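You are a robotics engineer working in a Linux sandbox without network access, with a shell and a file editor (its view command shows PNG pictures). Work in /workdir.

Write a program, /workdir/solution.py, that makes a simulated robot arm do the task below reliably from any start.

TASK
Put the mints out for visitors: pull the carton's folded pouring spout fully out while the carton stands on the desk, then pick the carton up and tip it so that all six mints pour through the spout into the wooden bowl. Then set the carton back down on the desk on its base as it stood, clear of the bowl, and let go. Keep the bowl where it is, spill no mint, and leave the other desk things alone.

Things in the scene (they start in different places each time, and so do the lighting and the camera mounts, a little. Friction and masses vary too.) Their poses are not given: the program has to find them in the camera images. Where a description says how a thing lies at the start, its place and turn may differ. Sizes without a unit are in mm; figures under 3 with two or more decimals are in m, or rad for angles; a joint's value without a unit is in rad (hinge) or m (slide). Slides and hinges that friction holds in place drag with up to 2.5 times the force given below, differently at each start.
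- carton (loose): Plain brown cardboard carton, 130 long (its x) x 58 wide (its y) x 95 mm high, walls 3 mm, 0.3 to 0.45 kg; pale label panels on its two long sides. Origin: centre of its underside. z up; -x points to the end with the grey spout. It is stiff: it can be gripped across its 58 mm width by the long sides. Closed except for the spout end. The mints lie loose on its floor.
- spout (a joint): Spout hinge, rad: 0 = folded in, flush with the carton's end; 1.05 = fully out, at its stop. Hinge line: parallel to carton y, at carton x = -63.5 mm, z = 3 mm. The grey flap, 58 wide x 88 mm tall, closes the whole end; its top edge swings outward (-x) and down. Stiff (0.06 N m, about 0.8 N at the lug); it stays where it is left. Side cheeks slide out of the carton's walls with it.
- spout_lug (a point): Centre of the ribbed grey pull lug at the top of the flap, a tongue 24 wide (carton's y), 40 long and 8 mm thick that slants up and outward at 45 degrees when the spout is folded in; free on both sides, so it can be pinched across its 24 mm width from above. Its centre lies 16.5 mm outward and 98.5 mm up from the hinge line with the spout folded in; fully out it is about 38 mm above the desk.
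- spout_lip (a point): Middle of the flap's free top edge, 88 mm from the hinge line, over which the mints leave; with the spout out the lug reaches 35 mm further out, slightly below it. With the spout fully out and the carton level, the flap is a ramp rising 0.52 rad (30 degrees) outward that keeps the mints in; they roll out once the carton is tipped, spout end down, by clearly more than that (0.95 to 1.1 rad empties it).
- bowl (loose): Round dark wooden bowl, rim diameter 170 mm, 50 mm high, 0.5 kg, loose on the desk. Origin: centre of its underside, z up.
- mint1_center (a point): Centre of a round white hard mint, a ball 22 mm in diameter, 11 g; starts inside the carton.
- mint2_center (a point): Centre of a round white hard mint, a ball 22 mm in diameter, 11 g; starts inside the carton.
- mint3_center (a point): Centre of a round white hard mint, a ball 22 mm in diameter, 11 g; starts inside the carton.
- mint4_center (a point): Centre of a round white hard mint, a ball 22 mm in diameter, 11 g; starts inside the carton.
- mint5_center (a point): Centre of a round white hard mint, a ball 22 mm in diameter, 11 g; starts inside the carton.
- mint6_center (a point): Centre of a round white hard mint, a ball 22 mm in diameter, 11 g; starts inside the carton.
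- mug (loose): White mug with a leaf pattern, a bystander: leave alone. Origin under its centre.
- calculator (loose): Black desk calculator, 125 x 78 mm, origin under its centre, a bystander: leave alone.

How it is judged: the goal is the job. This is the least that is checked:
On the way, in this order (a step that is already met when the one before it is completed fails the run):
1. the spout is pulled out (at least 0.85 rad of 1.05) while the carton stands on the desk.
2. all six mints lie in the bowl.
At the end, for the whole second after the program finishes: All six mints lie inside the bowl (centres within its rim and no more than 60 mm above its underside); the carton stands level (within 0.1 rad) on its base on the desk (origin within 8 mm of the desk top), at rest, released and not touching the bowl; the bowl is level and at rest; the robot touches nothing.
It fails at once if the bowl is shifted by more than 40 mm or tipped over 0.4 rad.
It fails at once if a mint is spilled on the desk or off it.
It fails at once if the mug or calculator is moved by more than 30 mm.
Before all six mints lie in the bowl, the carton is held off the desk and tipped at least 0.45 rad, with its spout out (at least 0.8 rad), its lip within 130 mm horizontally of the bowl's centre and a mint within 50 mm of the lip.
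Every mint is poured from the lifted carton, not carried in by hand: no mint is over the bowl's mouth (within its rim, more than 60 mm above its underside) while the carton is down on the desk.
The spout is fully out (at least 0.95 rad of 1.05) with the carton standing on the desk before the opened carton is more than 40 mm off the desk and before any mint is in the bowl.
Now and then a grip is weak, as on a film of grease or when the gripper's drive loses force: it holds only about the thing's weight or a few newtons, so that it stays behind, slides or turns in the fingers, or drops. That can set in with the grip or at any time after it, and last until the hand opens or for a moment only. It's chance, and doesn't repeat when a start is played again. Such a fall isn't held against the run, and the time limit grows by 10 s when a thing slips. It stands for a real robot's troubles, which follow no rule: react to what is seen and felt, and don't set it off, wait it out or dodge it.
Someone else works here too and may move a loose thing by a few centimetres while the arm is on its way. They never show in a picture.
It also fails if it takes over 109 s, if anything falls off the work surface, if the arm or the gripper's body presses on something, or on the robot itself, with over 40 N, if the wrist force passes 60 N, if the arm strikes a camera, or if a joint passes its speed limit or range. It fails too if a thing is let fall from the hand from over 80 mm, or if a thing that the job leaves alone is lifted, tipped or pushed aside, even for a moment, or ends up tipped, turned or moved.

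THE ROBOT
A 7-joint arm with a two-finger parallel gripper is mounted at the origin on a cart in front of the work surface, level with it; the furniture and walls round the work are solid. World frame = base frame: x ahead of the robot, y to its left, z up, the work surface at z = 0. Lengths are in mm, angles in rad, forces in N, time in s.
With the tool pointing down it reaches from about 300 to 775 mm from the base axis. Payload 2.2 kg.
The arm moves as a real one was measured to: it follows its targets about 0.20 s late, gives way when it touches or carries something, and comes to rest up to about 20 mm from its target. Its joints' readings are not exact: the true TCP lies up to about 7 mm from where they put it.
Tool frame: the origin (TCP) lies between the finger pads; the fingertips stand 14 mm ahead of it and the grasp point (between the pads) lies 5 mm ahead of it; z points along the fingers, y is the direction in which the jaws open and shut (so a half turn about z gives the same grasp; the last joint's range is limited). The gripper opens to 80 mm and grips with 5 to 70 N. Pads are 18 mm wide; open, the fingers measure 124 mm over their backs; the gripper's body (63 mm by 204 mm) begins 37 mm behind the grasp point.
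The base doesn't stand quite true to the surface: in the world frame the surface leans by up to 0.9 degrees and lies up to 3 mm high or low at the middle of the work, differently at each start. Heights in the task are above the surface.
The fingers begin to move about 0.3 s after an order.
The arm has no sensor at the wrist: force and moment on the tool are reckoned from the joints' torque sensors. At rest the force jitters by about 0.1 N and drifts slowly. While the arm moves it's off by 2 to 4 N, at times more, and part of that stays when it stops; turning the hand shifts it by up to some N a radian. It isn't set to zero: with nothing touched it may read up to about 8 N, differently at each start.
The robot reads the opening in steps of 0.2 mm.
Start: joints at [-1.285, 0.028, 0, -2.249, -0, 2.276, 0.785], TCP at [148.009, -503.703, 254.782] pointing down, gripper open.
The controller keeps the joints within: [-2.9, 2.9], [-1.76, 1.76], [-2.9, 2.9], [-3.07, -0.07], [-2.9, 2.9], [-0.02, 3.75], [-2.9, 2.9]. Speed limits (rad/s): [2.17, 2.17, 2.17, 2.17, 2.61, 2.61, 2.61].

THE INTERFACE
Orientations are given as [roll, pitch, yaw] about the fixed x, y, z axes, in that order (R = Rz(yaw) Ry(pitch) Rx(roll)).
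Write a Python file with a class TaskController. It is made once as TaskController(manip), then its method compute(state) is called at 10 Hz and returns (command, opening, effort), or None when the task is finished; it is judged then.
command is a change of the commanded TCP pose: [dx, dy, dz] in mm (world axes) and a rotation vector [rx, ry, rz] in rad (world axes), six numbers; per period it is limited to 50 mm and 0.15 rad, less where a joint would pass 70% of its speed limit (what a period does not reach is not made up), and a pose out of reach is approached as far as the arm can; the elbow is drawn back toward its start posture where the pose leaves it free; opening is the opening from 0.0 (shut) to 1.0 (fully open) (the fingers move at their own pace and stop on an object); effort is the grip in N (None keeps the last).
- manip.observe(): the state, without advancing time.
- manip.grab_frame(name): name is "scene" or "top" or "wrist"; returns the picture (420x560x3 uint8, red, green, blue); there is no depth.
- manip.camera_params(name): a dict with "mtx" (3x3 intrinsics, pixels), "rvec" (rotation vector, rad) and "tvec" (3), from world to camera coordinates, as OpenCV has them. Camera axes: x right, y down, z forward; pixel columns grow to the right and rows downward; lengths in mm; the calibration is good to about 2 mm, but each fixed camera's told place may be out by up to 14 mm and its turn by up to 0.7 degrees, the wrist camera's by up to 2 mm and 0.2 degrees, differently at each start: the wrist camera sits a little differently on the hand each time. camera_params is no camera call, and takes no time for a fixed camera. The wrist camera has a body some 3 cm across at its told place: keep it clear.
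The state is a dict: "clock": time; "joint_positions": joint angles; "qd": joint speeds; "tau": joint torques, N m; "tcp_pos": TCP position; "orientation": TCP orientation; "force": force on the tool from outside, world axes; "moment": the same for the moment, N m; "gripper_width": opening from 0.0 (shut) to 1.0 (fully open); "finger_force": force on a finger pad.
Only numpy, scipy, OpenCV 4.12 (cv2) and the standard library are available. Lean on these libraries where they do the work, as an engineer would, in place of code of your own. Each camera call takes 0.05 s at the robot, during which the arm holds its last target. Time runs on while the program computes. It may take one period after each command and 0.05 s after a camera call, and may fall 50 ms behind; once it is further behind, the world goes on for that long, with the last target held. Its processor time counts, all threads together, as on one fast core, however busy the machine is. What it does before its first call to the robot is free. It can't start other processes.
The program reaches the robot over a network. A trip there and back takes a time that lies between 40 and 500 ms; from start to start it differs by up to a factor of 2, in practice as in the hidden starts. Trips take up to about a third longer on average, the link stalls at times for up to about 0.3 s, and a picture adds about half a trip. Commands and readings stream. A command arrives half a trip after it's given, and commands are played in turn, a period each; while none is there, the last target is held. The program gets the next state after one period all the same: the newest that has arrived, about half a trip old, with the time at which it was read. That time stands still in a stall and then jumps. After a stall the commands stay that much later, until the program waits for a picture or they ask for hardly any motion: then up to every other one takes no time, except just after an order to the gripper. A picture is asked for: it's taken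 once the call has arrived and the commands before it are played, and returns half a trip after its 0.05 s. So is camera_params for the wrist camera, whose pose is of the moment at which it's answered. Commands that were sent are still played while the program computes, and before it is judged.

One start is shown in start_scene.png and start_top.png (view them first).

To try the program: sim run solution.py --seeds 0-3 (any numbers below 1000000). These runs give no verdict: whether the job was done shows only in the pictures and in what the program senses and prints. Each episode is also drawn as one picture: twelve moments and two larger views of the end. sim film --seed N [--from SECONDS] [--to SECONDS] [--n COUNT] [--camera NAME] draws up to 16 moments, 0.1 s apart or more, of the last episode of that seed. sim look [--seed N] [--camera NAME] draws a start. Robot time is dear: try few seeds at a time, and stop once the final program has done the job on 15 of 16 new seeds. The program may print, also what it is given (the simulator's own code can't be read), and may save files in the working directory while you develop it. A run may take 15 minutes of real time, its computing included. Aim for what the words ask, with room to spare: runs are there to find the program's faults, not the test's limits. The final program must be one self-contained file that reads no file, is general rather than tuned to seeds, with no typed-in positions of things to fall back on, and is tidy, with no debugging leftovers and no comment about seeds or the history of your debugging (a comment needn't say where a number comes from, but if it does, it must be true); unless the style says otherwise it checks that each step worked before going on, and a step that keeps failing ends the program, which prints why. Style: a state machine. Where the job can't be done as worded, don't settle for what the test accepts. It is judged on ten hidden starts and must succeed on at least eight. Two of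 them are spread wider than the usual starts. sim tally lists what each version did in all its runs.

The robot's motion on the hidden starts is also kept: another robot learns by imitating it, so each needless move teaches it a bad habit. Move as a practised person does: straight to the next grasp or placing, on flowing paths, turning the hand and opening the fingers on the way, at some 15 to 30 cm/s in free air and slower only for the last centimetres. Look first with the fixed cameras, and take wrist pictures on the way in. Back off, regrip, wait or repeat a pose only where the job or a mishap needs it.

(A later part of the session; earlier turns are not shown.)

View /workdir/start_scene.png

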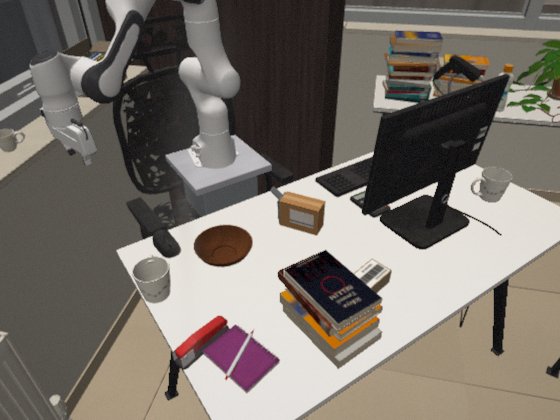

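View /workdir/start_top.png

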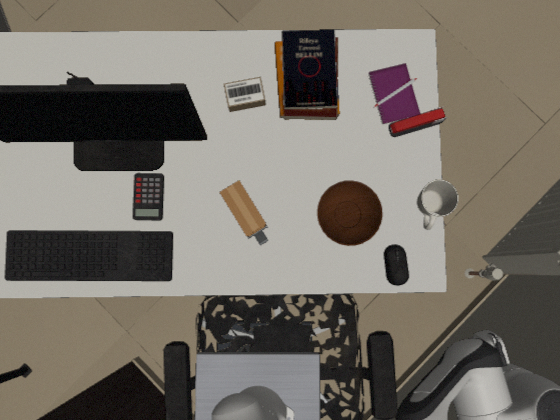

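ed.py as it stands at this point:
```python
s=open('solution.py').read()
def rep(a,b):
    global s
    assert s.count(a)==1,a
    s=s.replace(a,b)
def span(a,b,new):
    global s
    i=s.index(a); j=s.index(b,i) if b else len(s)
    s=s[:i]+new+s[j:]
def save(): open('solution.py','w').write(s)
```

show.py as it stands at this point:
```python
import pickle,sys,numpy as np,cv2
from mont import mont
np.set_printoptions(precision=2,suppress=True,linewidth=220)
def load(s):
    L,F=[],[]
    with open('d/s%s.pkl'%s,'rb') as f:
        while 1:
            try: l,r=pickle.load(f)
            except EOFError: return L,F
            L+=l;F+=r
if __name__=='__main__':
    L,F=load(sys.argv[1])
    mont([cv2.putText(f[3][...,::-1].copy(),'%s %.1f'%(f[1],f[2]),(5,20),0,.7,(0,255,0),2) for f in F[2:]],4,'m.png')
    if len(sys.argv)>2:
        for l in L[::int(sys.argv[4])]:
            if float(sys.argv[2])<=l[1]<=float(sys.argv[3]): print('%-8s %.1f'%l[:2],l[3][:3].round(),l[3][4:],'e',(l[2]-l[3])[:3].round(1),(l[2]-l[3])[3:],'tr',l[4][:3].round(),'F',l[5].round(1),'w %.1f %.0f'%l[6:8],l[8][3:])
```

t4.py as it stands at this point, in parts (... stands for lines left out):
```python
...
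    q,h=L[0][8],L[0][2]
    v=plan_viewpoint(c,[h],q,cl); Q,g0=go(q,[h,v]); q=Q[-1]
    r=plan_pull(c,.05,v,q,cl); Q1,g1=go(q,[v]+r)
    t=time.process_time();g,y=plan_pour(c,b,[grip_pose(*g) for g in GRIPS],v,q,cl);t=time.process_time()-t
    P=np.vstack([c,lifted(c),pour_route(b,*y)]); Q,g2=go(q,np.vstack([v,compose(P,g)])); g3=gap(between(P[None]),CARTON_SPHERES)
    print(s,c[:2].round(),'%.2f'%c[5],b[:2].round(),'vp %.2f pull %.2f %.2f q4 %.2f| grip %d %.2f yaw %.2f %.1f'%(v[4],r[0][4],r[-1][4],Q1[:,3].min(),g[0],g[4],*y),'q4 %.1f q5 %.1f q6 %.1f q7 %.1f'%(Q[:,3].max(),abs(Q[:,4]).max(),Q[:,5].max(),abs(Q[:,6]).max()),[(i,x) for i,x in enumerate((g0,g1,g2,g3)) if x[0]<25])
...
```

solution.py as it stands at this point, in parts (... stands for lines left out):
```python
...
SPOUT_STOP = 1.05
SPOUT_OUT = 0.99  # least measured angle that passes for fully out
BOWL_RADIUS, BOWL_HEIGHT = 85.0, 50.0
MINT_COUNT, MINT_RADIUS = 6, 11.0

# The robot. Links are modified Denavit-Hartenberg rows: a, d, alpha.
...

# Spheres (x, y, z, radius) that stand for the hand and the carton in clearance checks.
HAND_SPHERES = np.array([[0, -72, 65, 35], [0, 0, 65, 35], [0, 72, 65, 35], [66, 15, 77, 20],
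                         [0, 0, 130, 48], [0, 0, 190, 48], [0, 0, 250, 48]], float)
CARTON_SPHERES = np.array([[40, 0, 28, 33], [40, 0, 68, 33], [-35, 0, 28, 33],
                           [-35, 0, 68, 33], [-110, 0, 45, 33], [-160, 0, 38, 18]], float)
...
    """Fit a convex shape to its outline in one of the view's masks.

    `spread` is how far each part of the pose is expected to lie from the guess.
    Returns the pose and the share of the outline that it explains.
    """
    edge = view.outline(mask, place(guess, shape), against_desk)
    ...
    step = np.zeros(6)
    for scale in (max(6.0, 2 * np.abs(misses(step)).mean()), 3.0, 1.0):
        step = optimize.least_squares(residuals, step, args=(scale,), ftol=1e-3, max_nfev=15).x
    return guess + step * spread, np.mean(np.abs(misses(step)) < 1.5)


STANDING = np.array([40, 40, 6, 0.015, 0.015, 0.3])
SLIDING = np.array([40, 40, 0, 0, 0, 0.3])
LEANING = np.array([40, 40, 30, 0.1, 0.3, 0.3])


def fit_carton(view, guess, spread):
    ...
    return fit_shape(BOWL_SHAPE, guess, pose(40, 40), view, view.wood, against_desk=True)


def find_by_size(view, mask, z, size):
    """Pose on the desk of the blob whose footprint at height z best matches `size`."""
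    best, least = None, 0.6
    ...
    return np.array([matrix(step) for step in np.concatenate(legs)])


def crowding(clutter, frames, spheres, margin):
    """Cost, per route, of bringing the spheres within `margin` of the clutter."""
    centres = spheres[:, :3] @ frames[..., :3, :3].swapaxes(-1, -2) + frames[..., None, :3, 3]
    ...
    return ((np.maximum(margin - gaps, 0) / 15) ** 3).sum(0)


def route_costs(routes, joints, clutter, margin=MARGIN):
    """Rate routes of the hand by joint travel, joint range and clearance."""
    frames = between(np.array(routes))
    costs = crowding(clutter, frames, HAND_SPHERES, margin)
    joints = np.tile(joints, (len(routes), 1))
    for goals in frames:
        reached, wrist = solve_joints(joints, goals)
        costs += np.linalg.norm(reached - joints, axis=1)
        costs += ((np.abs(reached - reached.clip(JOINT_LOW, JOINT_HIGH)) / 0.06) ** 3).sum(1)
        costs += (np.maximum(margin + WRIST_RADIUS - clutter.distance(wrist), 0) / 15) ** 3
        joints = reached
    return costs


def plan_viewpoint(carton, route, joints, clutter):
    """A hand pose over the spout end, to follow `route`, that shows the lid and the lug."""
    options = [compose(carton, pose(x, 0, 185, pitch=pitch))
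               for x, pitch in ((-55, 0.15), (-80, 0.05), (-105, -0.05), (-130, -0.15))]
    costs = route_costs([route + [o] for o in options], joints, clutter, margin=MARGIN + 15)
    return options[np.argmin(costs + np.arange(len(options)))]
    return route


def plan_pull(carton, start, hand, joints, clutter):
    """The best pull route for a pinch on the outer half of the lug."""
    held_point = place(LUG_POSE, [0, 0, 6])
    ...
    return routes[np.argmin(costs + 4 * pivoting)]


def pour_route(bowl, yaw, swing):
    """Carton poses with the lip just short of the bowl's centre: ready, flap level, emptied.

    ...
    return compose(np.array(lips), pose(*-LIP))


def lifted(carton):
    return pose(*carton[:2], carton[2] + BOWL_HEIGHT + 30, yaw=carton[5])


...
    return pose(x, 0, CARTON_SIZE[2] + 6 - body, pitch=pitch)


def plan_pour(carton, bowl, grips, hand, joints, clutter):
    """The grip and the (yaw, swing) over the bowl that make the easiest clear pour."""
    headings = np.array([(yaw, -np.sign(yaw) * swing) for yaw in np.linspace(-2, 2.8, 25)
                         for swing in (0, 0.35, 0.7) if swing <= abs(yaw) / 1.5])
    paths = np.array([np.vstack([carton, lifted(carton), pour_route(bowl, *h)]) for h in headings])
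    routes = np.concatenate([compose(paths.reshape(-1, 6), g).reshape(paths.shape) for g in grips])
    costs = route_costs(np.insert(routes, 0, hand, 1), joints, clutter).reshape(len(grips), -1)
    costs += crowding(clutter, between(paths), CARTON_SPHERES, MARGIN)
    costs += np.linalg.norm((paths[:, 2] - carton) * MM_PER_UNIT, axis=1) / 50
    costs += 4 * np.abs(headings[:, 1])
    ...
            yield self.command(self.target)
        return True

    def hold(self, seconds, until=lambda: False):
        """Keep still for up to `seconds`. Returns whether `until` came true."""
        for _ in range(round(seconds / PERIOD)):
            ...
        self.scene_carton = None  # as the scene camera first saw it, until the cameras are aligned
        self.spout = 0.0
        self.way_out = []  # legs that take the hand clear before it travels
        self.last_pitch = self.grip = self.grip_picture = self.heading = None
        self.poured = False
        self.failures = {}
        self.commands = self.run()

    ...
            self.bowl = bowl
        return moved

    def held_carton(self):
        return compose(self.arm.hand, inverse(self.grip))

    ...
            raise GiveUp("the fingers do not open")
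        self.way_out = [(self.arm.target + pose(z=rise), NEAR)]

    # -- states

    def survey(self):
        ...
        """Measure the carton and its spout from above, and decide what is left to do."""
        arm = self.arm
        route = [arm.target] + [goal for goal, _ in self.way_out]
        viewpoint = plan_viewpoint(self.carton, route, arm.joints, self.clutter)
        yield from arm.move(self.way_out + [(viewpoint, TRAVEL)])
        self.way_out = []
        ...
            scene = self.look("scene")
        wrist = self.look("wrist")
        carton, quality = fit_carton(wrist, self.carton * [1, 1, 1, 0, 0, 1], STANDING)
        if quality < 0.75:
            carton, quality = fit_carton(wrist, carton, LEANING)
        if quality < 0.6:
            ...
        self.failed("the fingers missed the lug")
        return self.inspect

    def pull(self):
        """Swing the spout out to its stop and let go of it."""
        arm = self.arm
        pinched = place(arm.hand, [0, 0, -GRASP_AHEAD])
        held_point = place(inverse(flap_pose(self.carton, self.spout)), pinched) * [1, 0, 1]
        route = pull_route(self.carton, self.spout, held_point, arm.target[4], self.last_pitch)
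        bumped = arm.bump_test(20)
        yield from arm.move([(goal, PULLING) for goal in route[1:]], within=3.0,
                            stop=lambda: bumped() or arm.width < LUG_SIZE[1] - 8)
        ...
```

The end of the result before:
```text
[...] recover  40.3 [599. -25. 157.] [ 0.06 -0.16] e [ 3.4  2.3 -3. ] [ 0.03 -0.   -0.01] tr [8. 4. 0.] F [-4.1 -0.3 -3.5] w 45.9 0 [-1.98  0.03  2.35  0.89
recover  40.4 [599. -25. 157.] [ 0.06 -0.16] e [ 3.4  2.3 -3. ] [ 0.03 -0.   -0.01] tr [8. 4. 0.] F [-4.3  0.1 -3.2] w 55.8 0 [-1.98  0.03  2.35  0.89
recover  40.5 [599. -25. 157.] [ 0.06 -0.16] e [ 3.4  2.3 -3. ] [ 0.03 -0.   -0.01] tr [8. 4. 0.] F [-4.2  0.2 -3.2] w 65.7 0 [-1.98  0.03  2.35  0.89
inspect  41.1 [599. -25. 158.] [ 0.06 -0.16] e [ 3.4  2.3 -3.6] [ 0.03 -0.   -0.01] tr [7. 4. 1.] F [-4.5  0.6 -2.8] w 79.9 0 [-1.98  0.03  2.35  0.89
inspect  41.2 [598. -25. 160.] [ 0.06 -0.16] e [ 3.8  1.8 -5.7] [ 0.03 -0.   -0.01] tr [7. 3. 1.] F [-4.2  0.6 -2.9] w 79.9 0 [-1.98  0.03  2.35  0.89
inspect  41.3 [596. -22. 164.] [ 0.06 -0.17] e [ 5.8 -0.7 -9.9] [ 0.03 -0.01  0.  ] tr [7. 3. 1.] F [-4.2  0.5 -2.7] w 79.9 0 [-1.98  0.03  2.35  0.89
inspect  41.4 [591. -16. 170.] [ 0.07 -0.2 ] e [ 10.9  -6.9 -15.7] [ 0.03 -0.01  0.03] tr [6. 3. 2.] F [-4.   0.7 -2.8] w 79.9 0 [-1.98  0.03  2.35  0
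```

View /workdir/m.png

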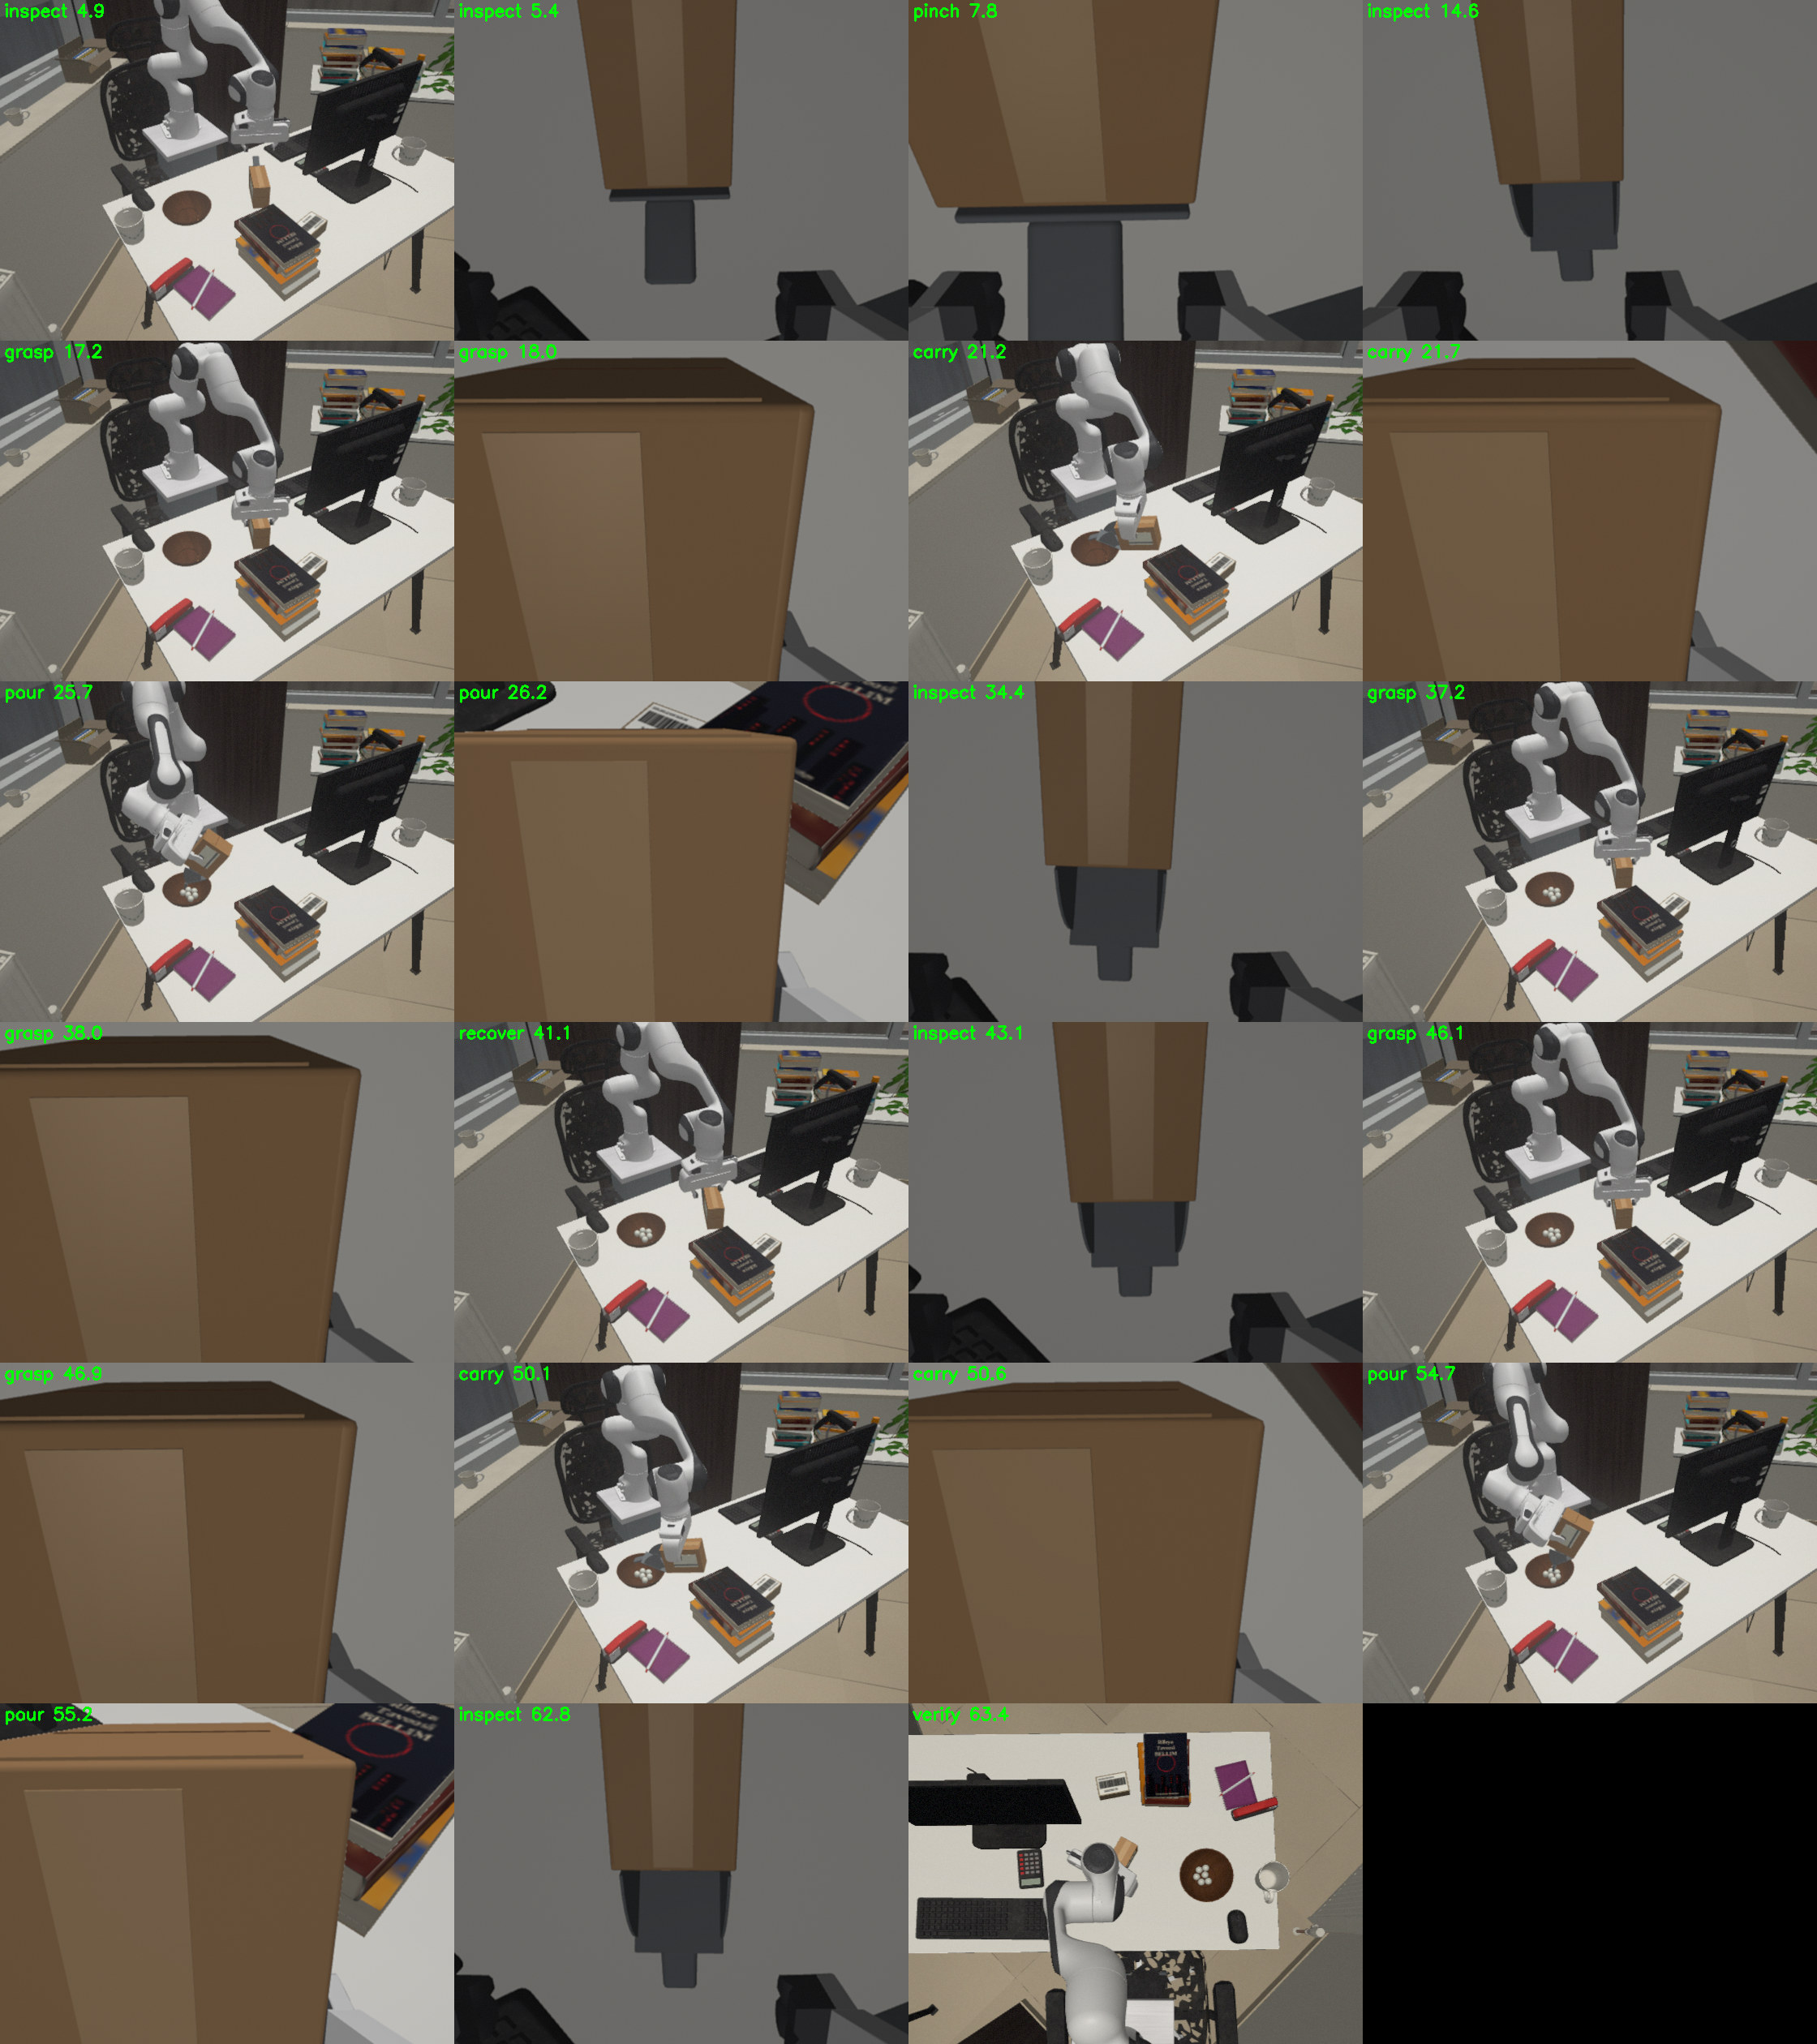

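```bash
cd /workdir; python3 - <<'E'
from ed import *
rep('''    return guess + step * spread, np.mean(np.abs(misses(step)) < 1.5)''','''    plausible = np.abs(step).max() < 4
    return guess + step * spread, plausible * np.mean(np.abs(misses(step)) < 1.5)''')
rep("    Returns the pose and the share of the outline that it explains.","    Returns the pose and its quality: the share of the outline that it explains.")
rep("STANDING = np","# Spreads for a carton that stands, only slides, may lean, is newly gripped or slips in the hand.\nSTANDING = np")
rep("LEANING = np.array([40, 40, 30, 0.1, 0.3, 0.3])\n","""LEANING = np.array([40, 40, 20, 0.06, 0.18, 0.3])
GRIPPED = np.array([2, 3, 2, 0.015, 0.01, 0.015])
SLIPPING = np.array([8, 0.3, 8, 0.003, 0.3, 0.003])
""")
rep("def find_by_size",'''def fit_grip(view, grip, spread, turns=(0.0,)):
    """The hand's pose on the carton it holds, from a wrist view in the hand's frame."""
    held = place(inverse(grip), CARTON_SHAPE)
    for turn in turns:
        shift, quality = fit_shape(held, pose(pitch=turn), spread, view, view.cardboard)
        if quality > 0.55:
            return compose(grip, inverse(shift))
    return None


def find_by_size''')
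rep("[0, 0, 250, 48]], float)","[0, 0, 250, 48],\n                         [0, -26, -1, 13], [0, 0, -1, 13], [0, 26, -1, 13]], float)")
span("def crowding","def route_costs",'''def gaps(distance, frames, spheres):
    """For each frame, the least gap from its spheres to what the function `distance` maps."""
    centres = spheres[:, :3] @ frames[..., :3, :3].swapaxes(-1, -2) + frames[..., None, :3, 3]
    return (distance(centres) - spheres[:, 3]).min(-1)


def crowding(gap, margin=MARGIN):
    return (np.maximum(margin - gap, 0) / 13) ** 3


''')
rep("def route_costs(routes, joints, clutter,","def route_costs(routes, joints, distance,")
rep("crowding(clutter, frames, HAND_SPHERES, margin)","crowding(gaps(distance, frames, HAND_SPHERES), margin).sum(0)")
rep("(np.maximum(margin + WRIST_RADIUS - clutter.distance(wrist), 0) / 15) ** 3","crowding(distance(wrist) - WRIST_RADIUS, margin)")
rep("crowding(clutter, between(paths), CARTON_SPHERES, MARGIN)","crowding(gaps(distance, between(paths), CARTON_SPHERES)).sum(0)")
rep("(-80, 0.05), (-105, -0.05), (-130, -0.15)","(-75, 0.0), (-95, -0.15), (-115, -0.3)")
span("def plan_pull","def pour_route",'''def pull_options(carton, start):
    """Pull routes, at several leans of the hand, for a pinch on the outer half of the lug."""
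    held_point = place(LUG_POSE, [0, 0, 6])
    leans = [(0.3, 0.15), (0.25, 0.0), (0.1, -0.1), (0.1, -0.25), (-0.1, -0.25), (-0.25, -0.25)]
    return np.array([pull_route(carton, start, held_point, *lean) for lean in leans])


def plan_pull(carton, start, hand, joints, distance):
    routes = pull_options(carton, start)
    costs = route_costs(np.insert(routes[:, ::3], 0, hand, 1), joints, distance)
    return routes[np.argmin(costs - 3 * (routes[:, 0, 4] - routes[:, -1, 4]))]


def plan_room(carton, distance):
    """The nearest place for the carton with room to pull its spout; None if it has room now."""
    pulls = np.array([matrix(route) for route in pull_options(pose(), 0.0)])

    def room(stand):
        return gaps(distance, matrix(stand) @ pulls, HAND_SPHERES).min(1).max()

    if room(carton) > 6:
        return None
    steps = (-50, -25, 0, 25, 50)
    moves = [pose(x, y, yaw=yaw) for x in steps for y in steps for yaw in (-0.5, 0, 0.5)]

    def cost(move):
        way = gaps(distance, matrix(np.linspace(carton, carton + move, 4)), CARTON_SPHERES[:4])
        return (crowding(room(carton + move)) + crowding(way).sum()
                + np.linalg.norm(move * MM_PER_UNIT) / 60)

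    return carton + min(moves, key=cost)


''')
rep('''def lifted(carton):
    return pose(*carton[:2], carton[2] + BOWL_HEIGHT + 30, yaw''','''def lifted(carton, height=BOWL_HEIGHT + 28):
    return pose(*carton[:2], carton[2] + height, yaw''')
rep("    def hold(self,",'''    def back_off(self):
        """After a bump, take back the targets that the arm has not been able to reach."""
        for target in self.targets[-2:-12:-2]:
            yield self.command(target, trimming=False)

    def hold(self,''')
span("    def held_carton","    # -- states",'''    def distance_with_bowl(self, points):
        """Distance to the clutter or the bowl, whichever is nearer."""
        offset = points - self.bowl[:3]
        beside = np.linalg.norm(offset[..., :2], axis=-1) - BOWL_RADIUS
        to_bowl = np.hypot(beside.clip(0), (offset[..., 2] - BOWL_HEIGHT).clip(0))
        return np.minimum(to_bowl, self.clutter.distance(points))

    def stands_clear(self):
        """Whether the carton stands level and neither it nor its spout touches the bowl."""
        lug = compose(flap_pose(self.carton, self.spout), LUG_POSE)
        axis = np.linspace(lug[:2], place(self.carton, [45, 0, 0])[:2], 10)
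        gap = np.linalg.norm(axis - self.bowl[:2], axis=1).min() - BOWL_RADIUS
        return np.abs(self.carton[3:5]).max() < 0.06 and gap > CARTON_SIZE[1] / 2

    def held_carton(self):
        return compose(self.arm.hand, inverse(self.grip))

    def dropped(self):
        return self.arm.width < CARTON_SIZE[1] - 8

    def grip_failing(self):
        return self.dropped() or self.arm.squeeze < CARRY_FORCE / 2

    def look_at_grip(self, spread, turns=(0.0,)):
        view = self.look("wrist")
        view.camera = self.wrist
        return fit_grip(view, self.grip, spread, turns)

    def slipped(self):
        """Measure the grip afresh. Returns whether the carton has shifted in the fingers."""
        grip = self.look_at_grip(SLIPPING, turns=(0.0, 0.35, -0.35, 0.7))
        if grip is None:
            return True
        shift, self.grip = grip - self.grip, grip
        return np.linalg.norm(shift[:3]) > 5 or abs(shift[4]) > 0.08

    def carry_along(self, legs, stop, within=None):
        """Move through poses of the held carton."""
        grip = self.grip * [1, 0, 1, 0, 1, 0]
        legs = [(compose(carton, grip), pace) for carton, pace in legs]
        return (yield from self.arm.move(legs, within, stop))

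    def reach(self, goal, height, within):
        """Come down on a goal from `height` above it. False if the hand bumps on the way."""
        legs = [(goal + pose(z=height), NEAR), (goal + pose(z=20), NEAR), (goal, FINE)]
        reached = yield from self.arm.move(legs, within, self.arm.bump_test(12))
        if not reached:
            yield from self.arm.back_off()
        return reached

    def let_go(self, opening, rise):
        yield from self.arm.jaws(opening)
        if not (yield from self.arm.hold(2.0, lambda: self.arm.width > opening - 14)):
            raise GiveUp("the fingers do not open")
        self.way_out = [(self.arm.target + pose(z=rise), NEAR)]

''')
span("        if quality < 0.75:","    def pull(self)",'''        if quality < 0.75 and self.grip is not None:
            carton, quality = fit_carton(wrist, self.carton, LEANING)
        if quality < 0.6:
            self.failed("the carton is not where it was seen")
            return self.recover
        if scene:
            self.align_cameras(scene, carton)
        self.carton, self.spout = carton, measure_spout(wrist, carton)
        if self.grip is not None and not self.stands_clear():
            self.errand = [(lifted(carton), NEAR), (lifted(self.home), CARRY)]
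            return self.grasp
        self.home, self.errand = carton, None
        if self.tipped_by:
            return self.verify
        if self.spout >= SPOUT_OUT:
            return self.grasp
        roomier = plan_room(carton, self.distance_with_bowl)
        if roomier is not None:
            self.failed("there is no room to pull the spout")
            self.home = roomier
            self.errand = [(lifted(carton, 22), FINE), (lifted(roomier, 22), NEAR)]
            return self.grasp
        if self.last_pitch is not None:
            self.failed("the spout is not fully out")
        return self.pinch

    def pinch(self):
        """Take the lug between the fingertips."""
        arm = self.arm
        route = plan_pull(self.carton, self.spout, arm.target, arm.joints, self.distance_with_bowl)
        arm.opening = LUG_SIZE[1] + 26
        if (yield from self.reach(route[0], max(25, CARTON_SIZE[2] + 25 - route[0][2]), 4.5)):
            yield from arm.jaws(0.0, PINCH_FORCE)
            carton, quality = fit_carton(self.look("wrist"), self.carton, STANDING / 3)
            if quality > 0.6:
                self.carton = carton
            yield from arm.hold(1.5, lambda: arm.squeeze > PINCH_FORCE / 2)
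            if abs(arm.width - LUG_SIZE[1]) < 4:
                self.last_pitch = route[-1][4]
                return self.pull
        yield from self.let_go(max(arm.width, LUG_SIZE[1]) + 22, 40)
        self.failed("the fingers missed the lug")
        return self.inspect

''')
span("        bumped = arm.bump_test(20)",None,'''        bumped = arm.bump_test(18)
        yield from arm.move([(goal, PULLING) for goal in route[1:]], within=3.5,
                            stop=lambda: bumped() or arm.width < LUG_SIZE[1] - 8)
        if bumped():
            yield from arm.back_off()
        yield from self.let_go(LUG_SIZE[1] + 20, max(30, CARTON_SIZE[2] + 10 - arm.target[2]))
        return self.inspect

    def grasp(self):
        """Grip the carton across its width, in a way that suits the pour."""
        arm = self.arm
        arm.opening = JAW_TRAVEL
        grip, self.heading = plan_pour(self.carton, self.bowl, arm.target, arm.joints,
                                       self.clutter.distance)
        if (yield from self.reach(compose(self.carton, grip), 45, 6.0)):
            yield from arm.jaws(0.0, CARRY_FORCE)
            self.track_bowl(self.look("scene"))
            yield from arm.hold(1.0, lambda: arm.squeeze > CARRY_FORCE / 2)
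            self.grip = compose(inverse(self.carton), arm.hand) * [1, 0, 1, 0, 1, 0]
            grip = self.look_at_grip(GRIPPED)
            if grip is not None and abs(arm.width - CARTON_SIZE[1]) < 4 and not self.grip_failing():
                self.grip = grip
                return self.set_down if self.errand else self.carry
        yield from self.let_go(JAW_TRAVEL, 50)
        self.failed("the fingers have no firm hold of the carton")
        return self.inspect

    def carry(self):
        """Bring the lip over the bowl, then check the grip and the bowl's place."""
        ready = pour_route(self.bowl, *self.heading)[0]
        legs = [(lifted(self.carton), NEAR), (ready, CARRY)]
        arrived = yield from self.carry_along(legs, self.grip_failing)
        if self.dropped():
            return self.recover
        bowl_moved = arrived and self.track_bowl(self.look("scene"))
        if self.slipped() or not arrived or self.grip_failing():
            self.errand, self.mishap = [(lifted(self.home), CARRY)], "the grip gave way"
            return self.set_down
        if bowl_moved:
            ready = pour_route(self.bowl, *self.heading)[0]
            yield from self.carry_along([(ready, NEAR)], self.grip_failing)
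        return self.pour

    def pour(self):
        """Tip the carton about its lip until it is empty."""
        ready, *tipping = pour_route(self.bowl, *self.heading)
        if (yield from self.carry_along([(c, TIPPING) for c in tipping], self.grip_failing)):
            yield from self.arm.hold(0.4, self.grip_failing)
        if not self.dropped() and self.slipped():
            self.mishap = "the grip gave way"
        self.tipped_by = max(-self.held_carton()[4], -ready[4])
        back = [c + pose(z=8) for c in tipping[::-1] if -c[4] < self.tipped_by - 0.1]
        self.errand = [(c, CARRY) for c in back + [ready, lifted(self.home)]]
        return self.set_down

    def set_down(self):
        """Follow the errand's legs, stand the carton at its home and let go."""
        arm = self.arm
        bumped = arm.bump_test(18)
        legs = self.errand + [(self.home + pose(z=22), NEAR), (self.home - pose(z=3), FINE)]
        yield from self.carry_along(legs, lambda: self.dropped() or bumped(), within=6.0)
        if self.dropped():
            return self.recover
        if bumped() or self.held_carton()[2] > self.home[2] + 10:
            yield from arm.back_off()
            self.failed("the carton met something on its way down")
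            self.slipped()
            self.errand = [(lifted(self.home, self.held_carton()[2] - self.home[2] + 20), NEAR)]
            return self.set_down
        self.carton = self.home
        yield from self.let_go(JAW_TRAVEL, 50)
        if self.mishap:
            self.failed(self.mishap)
            self.mishap = None
        return self.inspect

    def recover(self):
        """Find a carton that has dropped or is not where it was expected."""
        if self.arm.opening == 0:
            held = self.held_carton()
            self.carton, self.mishap = pose(*held[:2], self.home[2], yaw=held[5]), None
            yield from self.let_go(JAW_TRAVEL, 20)
            self.failed("the carton dropped")
        carton, quality = fit_carton(self.look("scene"), self.carton, LEANING)
        if quality > 0.4:
            self.carton = carton
        return self.inspect

    def verify(self):
        """Count the mints in the bowl, and pour again if some are missing."""
        yield from self.arm.hold(PERIOD)
        count, in_full_view = count_mints(self.look("top"), self.bowl)
        if count < MINT_COUNT:
            count = max(count, count_mints(self.look("scene"), self.bowl)[0])
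        if count >= MINT_COUNT:
            print("Done: all the mints are in the bowl and the carton is back.")
        elif self.tipped_by > EMPTYING_TIP and not in_full_view:
            print(f"Done: the carton is emptied and back; {count} mints show in the half-hidden bowl.")
        else:
            self.failed("mints are missing from the bowl")
            self.tipped_by = 0.0
            return self.grasp if self.spout >= SPOUT_OUT else self.inspect
        return None
''')
rep('''        self.last_pitch = self.grip = self.grip_picture = self.heading = None
        self.poured = False
''','''        self.errand = None  # legs that bring the held carton back over its home
        self.last_pitch = None  # of the hand, at the end of the pull
        self.grip = None  # the hand's pose on the carton
        self.heading = None  # yaw and swing of the pour
        self.tipped_by = 0.0
        self.mishap = None  # counted once the carton is safely down
''')
rep("MINT_COUNT, MINT","EMPTYING_TIP = 0.95\nMINT_COUNT, MINT")
rep("def plan_pour(carton, bowl, grips, hand,","def plan_pour(carton, bowl, hand,")
rep("    headings = np.array([(yaw","    grips = [grip_pose(*grip) for grip in GRIPS]\n    headings = np.array([(yaw")
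rep("plan_viewpoint(self.carton, route, arm.joints, self.clutter)","plan_viewpoint(lifted(self.carton, 0), route, arm.joints, self.clutter.distance)")
import ed
ed.s=ed.s.replace("joints, clutter","joints, distance")
save()
E
cat > t5.py <<'E'
from solution import *
import solution,sys,time
from show import load
o=solution.fit_shape
def f2(*a,**k):
    r=o(*a,**k); Q.append(round(float(r[1]),2)); return r
solution.fit_shape=f2
for s in sys.argv[1:]:
    L,F=load(s)
    for n,st,t,im,K,fr,hand,c,b,g in F:
        Q=[];t0=time.process_time()
        if n=='wrist' and st in('grasp','carry','pour','set_down'):
            v=View(im,Camera(K,matrix(inverse(hand))@fr))
            r=fit_grip(v,compose(inverse(c),hand)*[1,0,1,0,1,0],GRIPPED) if st=='grasp' else fit_grip(v,G,SLIPPING,(0,.35,-.35,.7))
            if r is not None: G=r
            print(s,st,t,r,Q,'%.2f'%(time.process_time()-t0))
            if st=='pour':
                for d in (pose(3,0,10,0,.3),pose(-5,0,-12,0,.6),pose(0,0,-5,0,-.25)): Q=[];print('      off',fit_grip(v,G+d,SLIPPING,(0,.35,-.35,.7)),Q)
        elif n!='wrist' and b is not None:
            v=View(im,Camera(K,fr)); r=fit_bowl(v,b); r2=fit_bowl(v,b+pose(25,25)); r3=fit_bowl(v,b+pose(-35,10)); print(s,n,st,t,(r[0]-b)[:2],(r2[0]-b)[:2],(r3[0]-b)[:2],Q,count_mints(v,b))
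E
python3 t5.py 0 1 2 3
sed -i 's/\[grip_pose(\*g) for g in GRIPS\],//; s/q,cl)/q,cl.distance)/g' t4.py
sed -i 's/^    r=plan_pull(c,.05,v,q,cl.distance)/    T=TaskController.__new__(TaskController); T.bowl=b; T.clutter=cl; rm=plan_room(c,T.distance_with_bowl)\n    if rm is not None: print("ROOM",s,rm-c,plan_room(rm,T.distance_with_bowl))\n    r=plan_pull(c,.05,v,q,T.distance_with_bowl)/' t4.py; python3 t4.py | grep -E "ROOM|\(|yaw 2\.[2-9]"
```

```text
0 scene inspect 4.9333 [-0.06  0.15] [-0.05  0.16] [-0.08  0.15] [0.77, 0.77, 0.77] (0, True)
0 scene grasp 17.225 [-0.01  0.18] [-0.    0.19] [-0.03  0.19] [0.74, 0.74, 0.74] (0, True)
0 grasp 18.0167 [-1.63  0.78 69.13 -0.01  0.12 -0.  ] [0.98] 0.03
0 scene carry 21.2 [-0.19 -0.64] [-0.18 -0.63] [-0.2  -0.64] [0.98, 0.98, 0.98] (0, True)
0 carry 21.7 [-1.67  0.65 69.11 -0.01  0.12 -0.01] [1.0] 0.03
0 scene pour 25.7 [ 0.48 -0.03] [ 0.48 -0.03] [ 0.46 -0.03] [0.94, 0.94, 0.94] (0, False)
0 pour 26.175 [ 0.57  0.43 68.81 -0.01 -0.    0.  ] [0.76] 0.04
      off [ 0.6   0.25 68.28 -0.01  0.    0.  ] [0.0, 0.85]
      off [ 0.59  0.26 68.24 -0.   -0.    0.  ] [0.34, 0.44, 0.41, 0.77]
      off [ 0.6   0.22 68.08 -0.    0.    0.  ] [0.85]
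0 scene grasp 37.2333 [0.45 0.02] [0.46 0.02] [0.43 0.02] [0.72, 0.71, 0.72] (6, True)
0 grasp 38.025 [-3.24  0.79 69.22 -0.02  0.11 -0.01] [1.0] 0.03
0 scene recover 41.125 [0.03 0.08] [0.04 0.09] [0.02 0.09] [0.77, 0.77, 0.77] (6, False)
0 scene grasp 46.15 [0.02 0.16] [0.03 0.16] [0.01 0.16] [0.74, 0.74, 0.75] (6, True)
0 grasp 46.9333 [-1.87  0.69 68.29 -0.01  0.1  -0.01] [0.99] 0.06
0 scene carry 50.1333 [ 0.07 -0.63] [ 0.08 -0.62] [ 0.06 -0.63] [0.98, 0.98, 0.98] (6, True)
0 carry 50.6083 [-1.91  0.56 68.28 -0.01  0.1  -0.01] [1.0] 0.05
0 scene pour 54.7167 [ 0.37 -0.14] [ 0.36 -0.14] [ 0.34 -0.15] [0.91, 0.91, 0.91] (0, False)
0 pour 55.2 [-1.94  0.54 68.32 -0.01  0.1  -0.01] [0.79] 0.05
      off [-1.94  0.56 68.45 -0.01  0.1  -0.01] [0.79]
      off [-1.94  0.56 68.38 -0.    0.1  -0.01] [0.0, 0.79]
      off [-1.94  0.55 68.32 -0.01  0.1  -0.01] [0.79]
0 top verify 63.4 [ 0.01 -0.04] [ 0.01 -0.04] [ 0.01 -0.04] [1.0, 1.0, 1.0] (6, True)
1 scene inspect 3.9417 [ 0.02 -0.07] [ 0.03 -0.06] [ 0.01 -0.07] [1.0, 1.0, 1.0] (0, False)
1 scene grasp 15.7 [ 0.08 -0.09] [ 0.09 -0.08] [ 0.07 -0.09] [1.0, 1.0, 1.0] (0, False)
1 grasp 16.475 [ 4.4  -0.9  85.45 -0.02  0.57 -0.01] [1.0] 0.05
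1 scene carry 20.25 [-0.45 -1.47] [-0.44 -1.46] [-0.47 -1.46] [1.0, 1.0, 1.0] (0, False)
1 carry 20.7 [ 4.06 -0.9  85.36 -0.02  0.57 -0.01] [1.0] 0.04
1 scene pour 25.575 [ 0.86 -0.5 ] [ 0.91 -0.47] [ 0.86 -0.49] [0.74, 0.74, 0.74] (0, False)
1 pour 26.0333 [ 4.2  -0.9  85.29 -0.02  0.56 -0.01] [1.0] 0.04
      off [ 4.63 -1.02 85.13 -0.02  0.56 -0.  ] [1.0]
      off [ 5.32 -0.88 73.17 -0.01  0.54  0.  ] [0.68]
      off [ 3.82 -0.81 85.39 -0.02  0.57 -0.02] [1.0]
1 top verify 34.7667 [-0.    0.12] [0.   0.13] [-0.01  0.12] [1.0, 1.0, 1.0] (6, True)
2 scene inspect 3.9333 [0.1  0.08] [0.1  0.09] [0.08 0.09] [1.0, 1.0, 1.0] (0, True)
2 scene grasp 15.7917 [ 0.31 -0.08] [ 0.32 -0.07] [ 0.3  -0.07] [1.0, 1.0, 1.0] (0, True)
2 grasp 16.525 [ 4.32  0.48 84.74 -0.02  0.57 -0.01] [1.0] 0.04
2 scene carry 19.95 [ 0.55 -1.21] [ 0.57 -1.2 ] [ 0.49 -1.18] [1.0, 1.0, 1.0] (0, False)
2 carry 20.3833 [ 3.98  0.48 84.62 -0.02  0.57 -0.01] [1.0] 0.03
2 scene pour 24.325 [ 1.43 -0.67] [ 1.45 -0.66] [ 1.4  -0.66] [0.89, 0.89, 0.89] (0, False)
2 pour 24.7583 [ 4.07  0.48 84.53 -0.02  0.57 -0.01] [1.0] 0.04
      off [ 4.37  0.37 84.42 -0.01  0.56 -0.  ] [1.0]
      off [ 4.91  0.5  72.44 -0.01  0.55  0.  ] [0.71]
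      off [ 3.78  0.56 84.6  -0.02  0.57 -0.01] [1.0]
2 top verify 32.725 [-0.03  0.05] [-0.03  0.05] [-0.03  0.05] [1.0, 1.0, 1.0] (6, True)
3 scene inspect 4.075 [-0.04  0.1 ] [-0.    0.14] [-0.06  0.1 ] [0.95, 0.95, 0.95] (0, False)
3 grasp 17.85 [ 2.05  2.05 85.11  0.    0.43  0.  ] [0.99] 0.04
3 scene carry 20.8667 [0. 0.] [25. 25.] [-35.  10.] [0.0, 0.0, 0.0] (0, False)
3 carry 21.375 [ 1.58  1.93 84.69  0.    0.43  0.  ] [0.99] 0.06
3 scene pour 25.5917 [ 1.43 -1.07] [ 1.47 -1.04] [ 1.33 -1.13] [0.91, 0.91, 0.92] (0, False)
3 pour 26.1 [ 1.54  1.93 84.6   0.    0.42  0.  ] [1.0] 0.04
      off [ 1.58  1.98 84.69  0.    0.42  0.  ] [1.0]
      off [ 1.38  1.88 84.49  0.    0.42  0.  ] [0.04, 0.04, 0.04, 1.0]
      off [ 1.52  1.91 84.55  0.    0.42  0.  ] [1.0]
3 top verify 33.725 [-0.12 -0.42] [-0.11 -0.42] [-0.12 -0.42] [1.0, 1.0, 1.0] (6, True)
3 scene verify 34.225 [ 0.52 -0.75] [ 0.55 -0.72] [ 0.5  -0.75] [0.95, 0.95, 0.95] (6, False)
1 [ 525. -199.] 0.17 [653.  45.] vp 0.15 pull 0.25 0.00 q4 -26.81| grip 0 0.55 yaw -1.60 0.7 q4 -1.6 q5 0.6 q6 2.5 q7 2.2 [(2, (13, 'mon'))]
8 [506. 161.] 0.62 [ 658. -205.] vp 0.15 pull 0.25 0.00 q4 -0.90| grip -25 0.20 yaw 1.60 -0.0 q4 -1.3 q5 0.6 q6 2.4 q7 1.4 [(1, (-26, 'mon'))]
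ROOM 9 [25. 50.  0.  0.  0.  0.] None
9 [ 578. -252.] 0.26 [678.  11.] vp 0.15 pull 0.30 0.15 q4 -14.83| grip 0 0.55 yaw -1.80 0.7 q4 -1.3 q5 0.5 q6 2.4 q7 2.3 [(2, (22, 'mon')), (3, (21, 'book'))]
14 [ 523. -231.] -0.02 [594.  75.] vp 0.15 pull 0.25 0.00 q4 -14.67| grip -5 0.28 yaw 2.80 -0.0 q4 -1.5 q5 0.3 q6 2.6 q7 2.0 []
ROOM 17 [-25.  25.   0.   0.   0.   0.] None
17 [ 573. -290.] -0.15 [602.  48.] vp 0.15 pull 0.10 -0.25 q4 -14.04| grip 0 0.55 yaw -1.20 0.0 q4 -1.2 q5 0.6 q6 2.4 q7 2.5 [(2, (20, 'mug'))]
18 [ 494. -219.] 0.30 [570.  94.] vp 0.15 pull 0.10 -0.10 q4 3.83| grip -5 0.28 yaw 2.80 -0.3 q4 -1.8 q5 0.5 q6 2.7 q7 1.8 []
24 [ 545. -174.] -0.10 [568.  82.] vp 0.15 pull 0.25 0.00 q4 -17.59| grip -5 0.10 yaw 2.60 -0.0 q4 -1.6 q5 0.4 q6 2.6 q7 1.9 []
ROOM 28 [-50. -25.   0.   0.   0.   0.] None
28 [690.  50.] -0.59 [ 484. -226.] vp -0.30 pull -0.25 -0.25 q4 -3.50| grip 0 0.55 yaw 0.60 -0.0 q4 -0.9 q5 0.8 q6 2.6 q7 1.8 [(2, (-35, 'mon'))]
29 [ 642. -109.] 0.38 [607.  84.] vp 0.15 pull 0.25 0.00 q4 -7.98| grip -5 0.42 yaw 2.80 -0.0 q4 -1.4 q5 0.5 q6 2.8 q7 2.0 [(2, (20, 'mon'))]
ROOM 35 [ 0.   0.   0.   0.   0.  -0.5] None
35 [ 520. -270.] 0.41 [520.  35.] vp 0.15 pull -0.10 -0.25 q4 -18.12| grip -5 0.42 yaw -0.80 0.0 q4 -1.8 q5 1.1 q6 2.7 q7 2.6 [(3, (17, 'mouse'))]
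37 [ 495. -177.] 0.19 [607.  92.] vp 0.15 pull 0.25 0.00 q4 -0.64| grip 0 0.55 yaw -1.40 0.0 q4 -1.7 q5 0.6 q6 2.3 q7 2.7 [(2, (5, 'mon'))]
38 [626.  80.] 0.09 [ 557. -301.] vp -0.15 pull 0.10 -0.25 q4 -5.51| grip -45 -0.30 yaw 1.00 -0.3 q4 -1.9 q5 1.5 q6 3.0 q7 1.7 [(3, (17, 'mon'))]
39 [ 566. -130.] 0.05 [574. 122.] vp 0.15 pull 0.25 0.00 q4 -45.22| grip 0 0.55 yaw 2.80 -0.3 q4 -1.6 q5 0.7 q6 2.8 q7 1.7 []
43 [686.  44.] -0.21 [ 609. -316.] vp -0.30 pull -0.25 -0.25 q4 -10.02| grip -45 -0.30 yaw 1.80 -0.3 q4 -1.0 q5 0.8 q6 2.9 q7 1.5 [(2, (21, 'mon'))]
44 [501.  85.] 0.52 [ 652. -280.] vp 0.15 pull 0.25 0.00 q4 -1.16| grip -5 0.10 yaw 1.40 -0.0 q4 -1.3 q5 0.7 q6 2.6 q7 1.4 [(1, (-20, 'mon'))]
ROOM 48 [-50. -25.   0.   0.   0.   0.] None
49 [ 561. -119.] 0.65 [550.  46.] vp 0.15 pull 0.25 0.00 q4 -6.72| grip -5 0.10 yaw 2.40 -0.0 q4 -1.8 q5 0.5 q6 2.6 q7 1.8 []
ROOM 51 [25. 25.  0.  0.  0.  0.] None
52 [ 551. -308.] -0.74 [639.  12.] vp 0.15 pull 0.25 0.00 q4 -15.63| grip -45 -0.30 yaw 2.80 -0.7 q4 -1.1 q5 0.8 q6 3.0 q7 2.0 [(2, (18, 'mon'))]
55 [ 547. -237.] -0.00 [566.  73.] vp 0.15 pull 0.10 -0.25 q4 -10.85| grip -5 0.10 yaw 2.60 -0.0 q4 -1.6 q5 0.4 q6 2.6 q7 1.9 []
61 [ 626. -185.] 0.25 [646. 109.] vp 0.15 pull 0.25 0.00 q4 -11.16| grip 0 0.55 yaw -2.00 0.7 q4 -1.2 q5 0.6 q6 2.5 q7 2.6 [(2, (-22, 'mon'))]
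63 [641.  84.] 0.07 [ 623. -287.] vp -0.15 pull 0.10 -0.25 q4 -13.02| grip -45 -0.30 yaw 1.40 -0.0 q4 -1.1 q5 0.9 q6 3.0 q7 1.4 [(3, (7, 'mon'))]
70 [526.  68.] 0.29 [ 631. -164.] vp 0.15 pull 0.25 0.00 q4 -1.45| grip -5 0.10 yaw 1.40 -0.0 q4 -1.7 q5 0.8 q6 2.6 q7 1.4 [(1, (15, 'mon'))]
75 [ 624. -170.] 0.08 [607.  55.] vp 0.15 pull 0.25 0.00 q4 -32.91| grip -5 0.42 yaw -1.20 0.0 q4 -1.4 q5 0.8 q6 2.4 q7 2.7 [(2, (22, 'mon'))]
78 [ 557. -334.] -0.33 [539.   6.] vp 0.15 pull -0.10 -0.25 q4 -2.75| grip -45 -0.30 yaw 1.80 -0.0 q4 -1.9 q5 1.0 q6 3.0 q7 1.8 [(2, (9, 'mug'))]
81 [ 530. -305.] -0.27 [561.  46.] vp 0.15 pull 0.25 0.00 q4 -3.53| grip -45 -0.30 yaw 2.80 -0.0 q4 -1.0 q5 0.6 q6 3.1 q7 2.0 []
ROOM 82 [25.  50.   0.   0.   0.  -0.5] None
82 [ 616. -318.] 0.33 [548.  21.] vp 0.15 pull 0.10 -0.25 q4 -1.36| grip -5 0.42 yaw -1.00 0.0 q4 -1.2 q5 1.0 q6 2.6 q7 2.6 [(3, (18, 'mug'))]
83 [ 570. -165.] 0.19 [627.  61.] vp 0.15 pull 0.25 0.00 q4 -46.15| grip 0 0.55 yaw -1.80 0.7 q4 -1.5 q5 0.6 q6 2.4 q7 2.4 [(2, (11, 'mon'))]
87 [613.  89.] 0.60 [ 653. -225.] vp 0.00 pull 0.10 -0.10 q4 -90.26| grip -40 -0.10 yaw 2.20 -0.7 q4 -1.2 q5 0.9 q6 2.7 q7 1.7 [(3, (17, 'mon'))]
ROOM 88 [-50.  50.   0.   0.   0.   0.] None
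89 [ 579. -131.] -0.50 [557. 120.] vp 0.15 pull 0.25 0.00 q4 -50.50| grip -5 0.42 yaw 2.80 -0.3 q4 -1.7 q5 0.5 q6 2.8 q7 1.7 []
ROOM 92 [-50.  50.   0.   0.   0.   0.] None
92 [ 606. -337.] -0.27 [575. -77.] vp 0.00 pull -0.25 -0.25 q4 -11.66| grip -5 0.42 yaw -1.00 0.0 q4 -1.0 q5 1.0 q6 2.7 q7 2.5 [(2, (9, 'mug'))]
93 [ 569. -342.] -0.63 [665.  20.] vp 0.15 pull 0.10 -0.25 q4 -3.34| grip -45 -0.30 yaw 2.80 -0.7 q4 -0.9 q5 0.8 q6 3.0 q7 1.9 [(2, (1, 'mon')), (3, (12, 'mug'))]
94 [509. 130.] 0.12 [ 638. -197.] vp 0.15 pull 0.25 0.00 q4 -1.49| grip -5 0.10 yaw 1.40 -0.0 q4 -1.6 q5 0.8 q6 2.6 q7 1.4 [(1, (-2, 'mon'))]
95 [ 522. -301.] -0.43 [653. 148.] vp 0.15 pull 0.25 0.00 q4 -5.26| grip 0 0.55 yaw -1.80 0.3 q4 -1.4 q5 0.5 q6 2.4 q7 2.8 [(2, (-35, 'mon')), (3, (9, 'mon'))]
99 [ 651. -196.] 0.62 [514.   5.] vp 0.15 pull 0.25 0.00 q4 -19.81| grip -5 0.10 yaw 2.20 -0.0 q4 -1.6 q5 0.6 q6 2.6 q7 1.8 []
```

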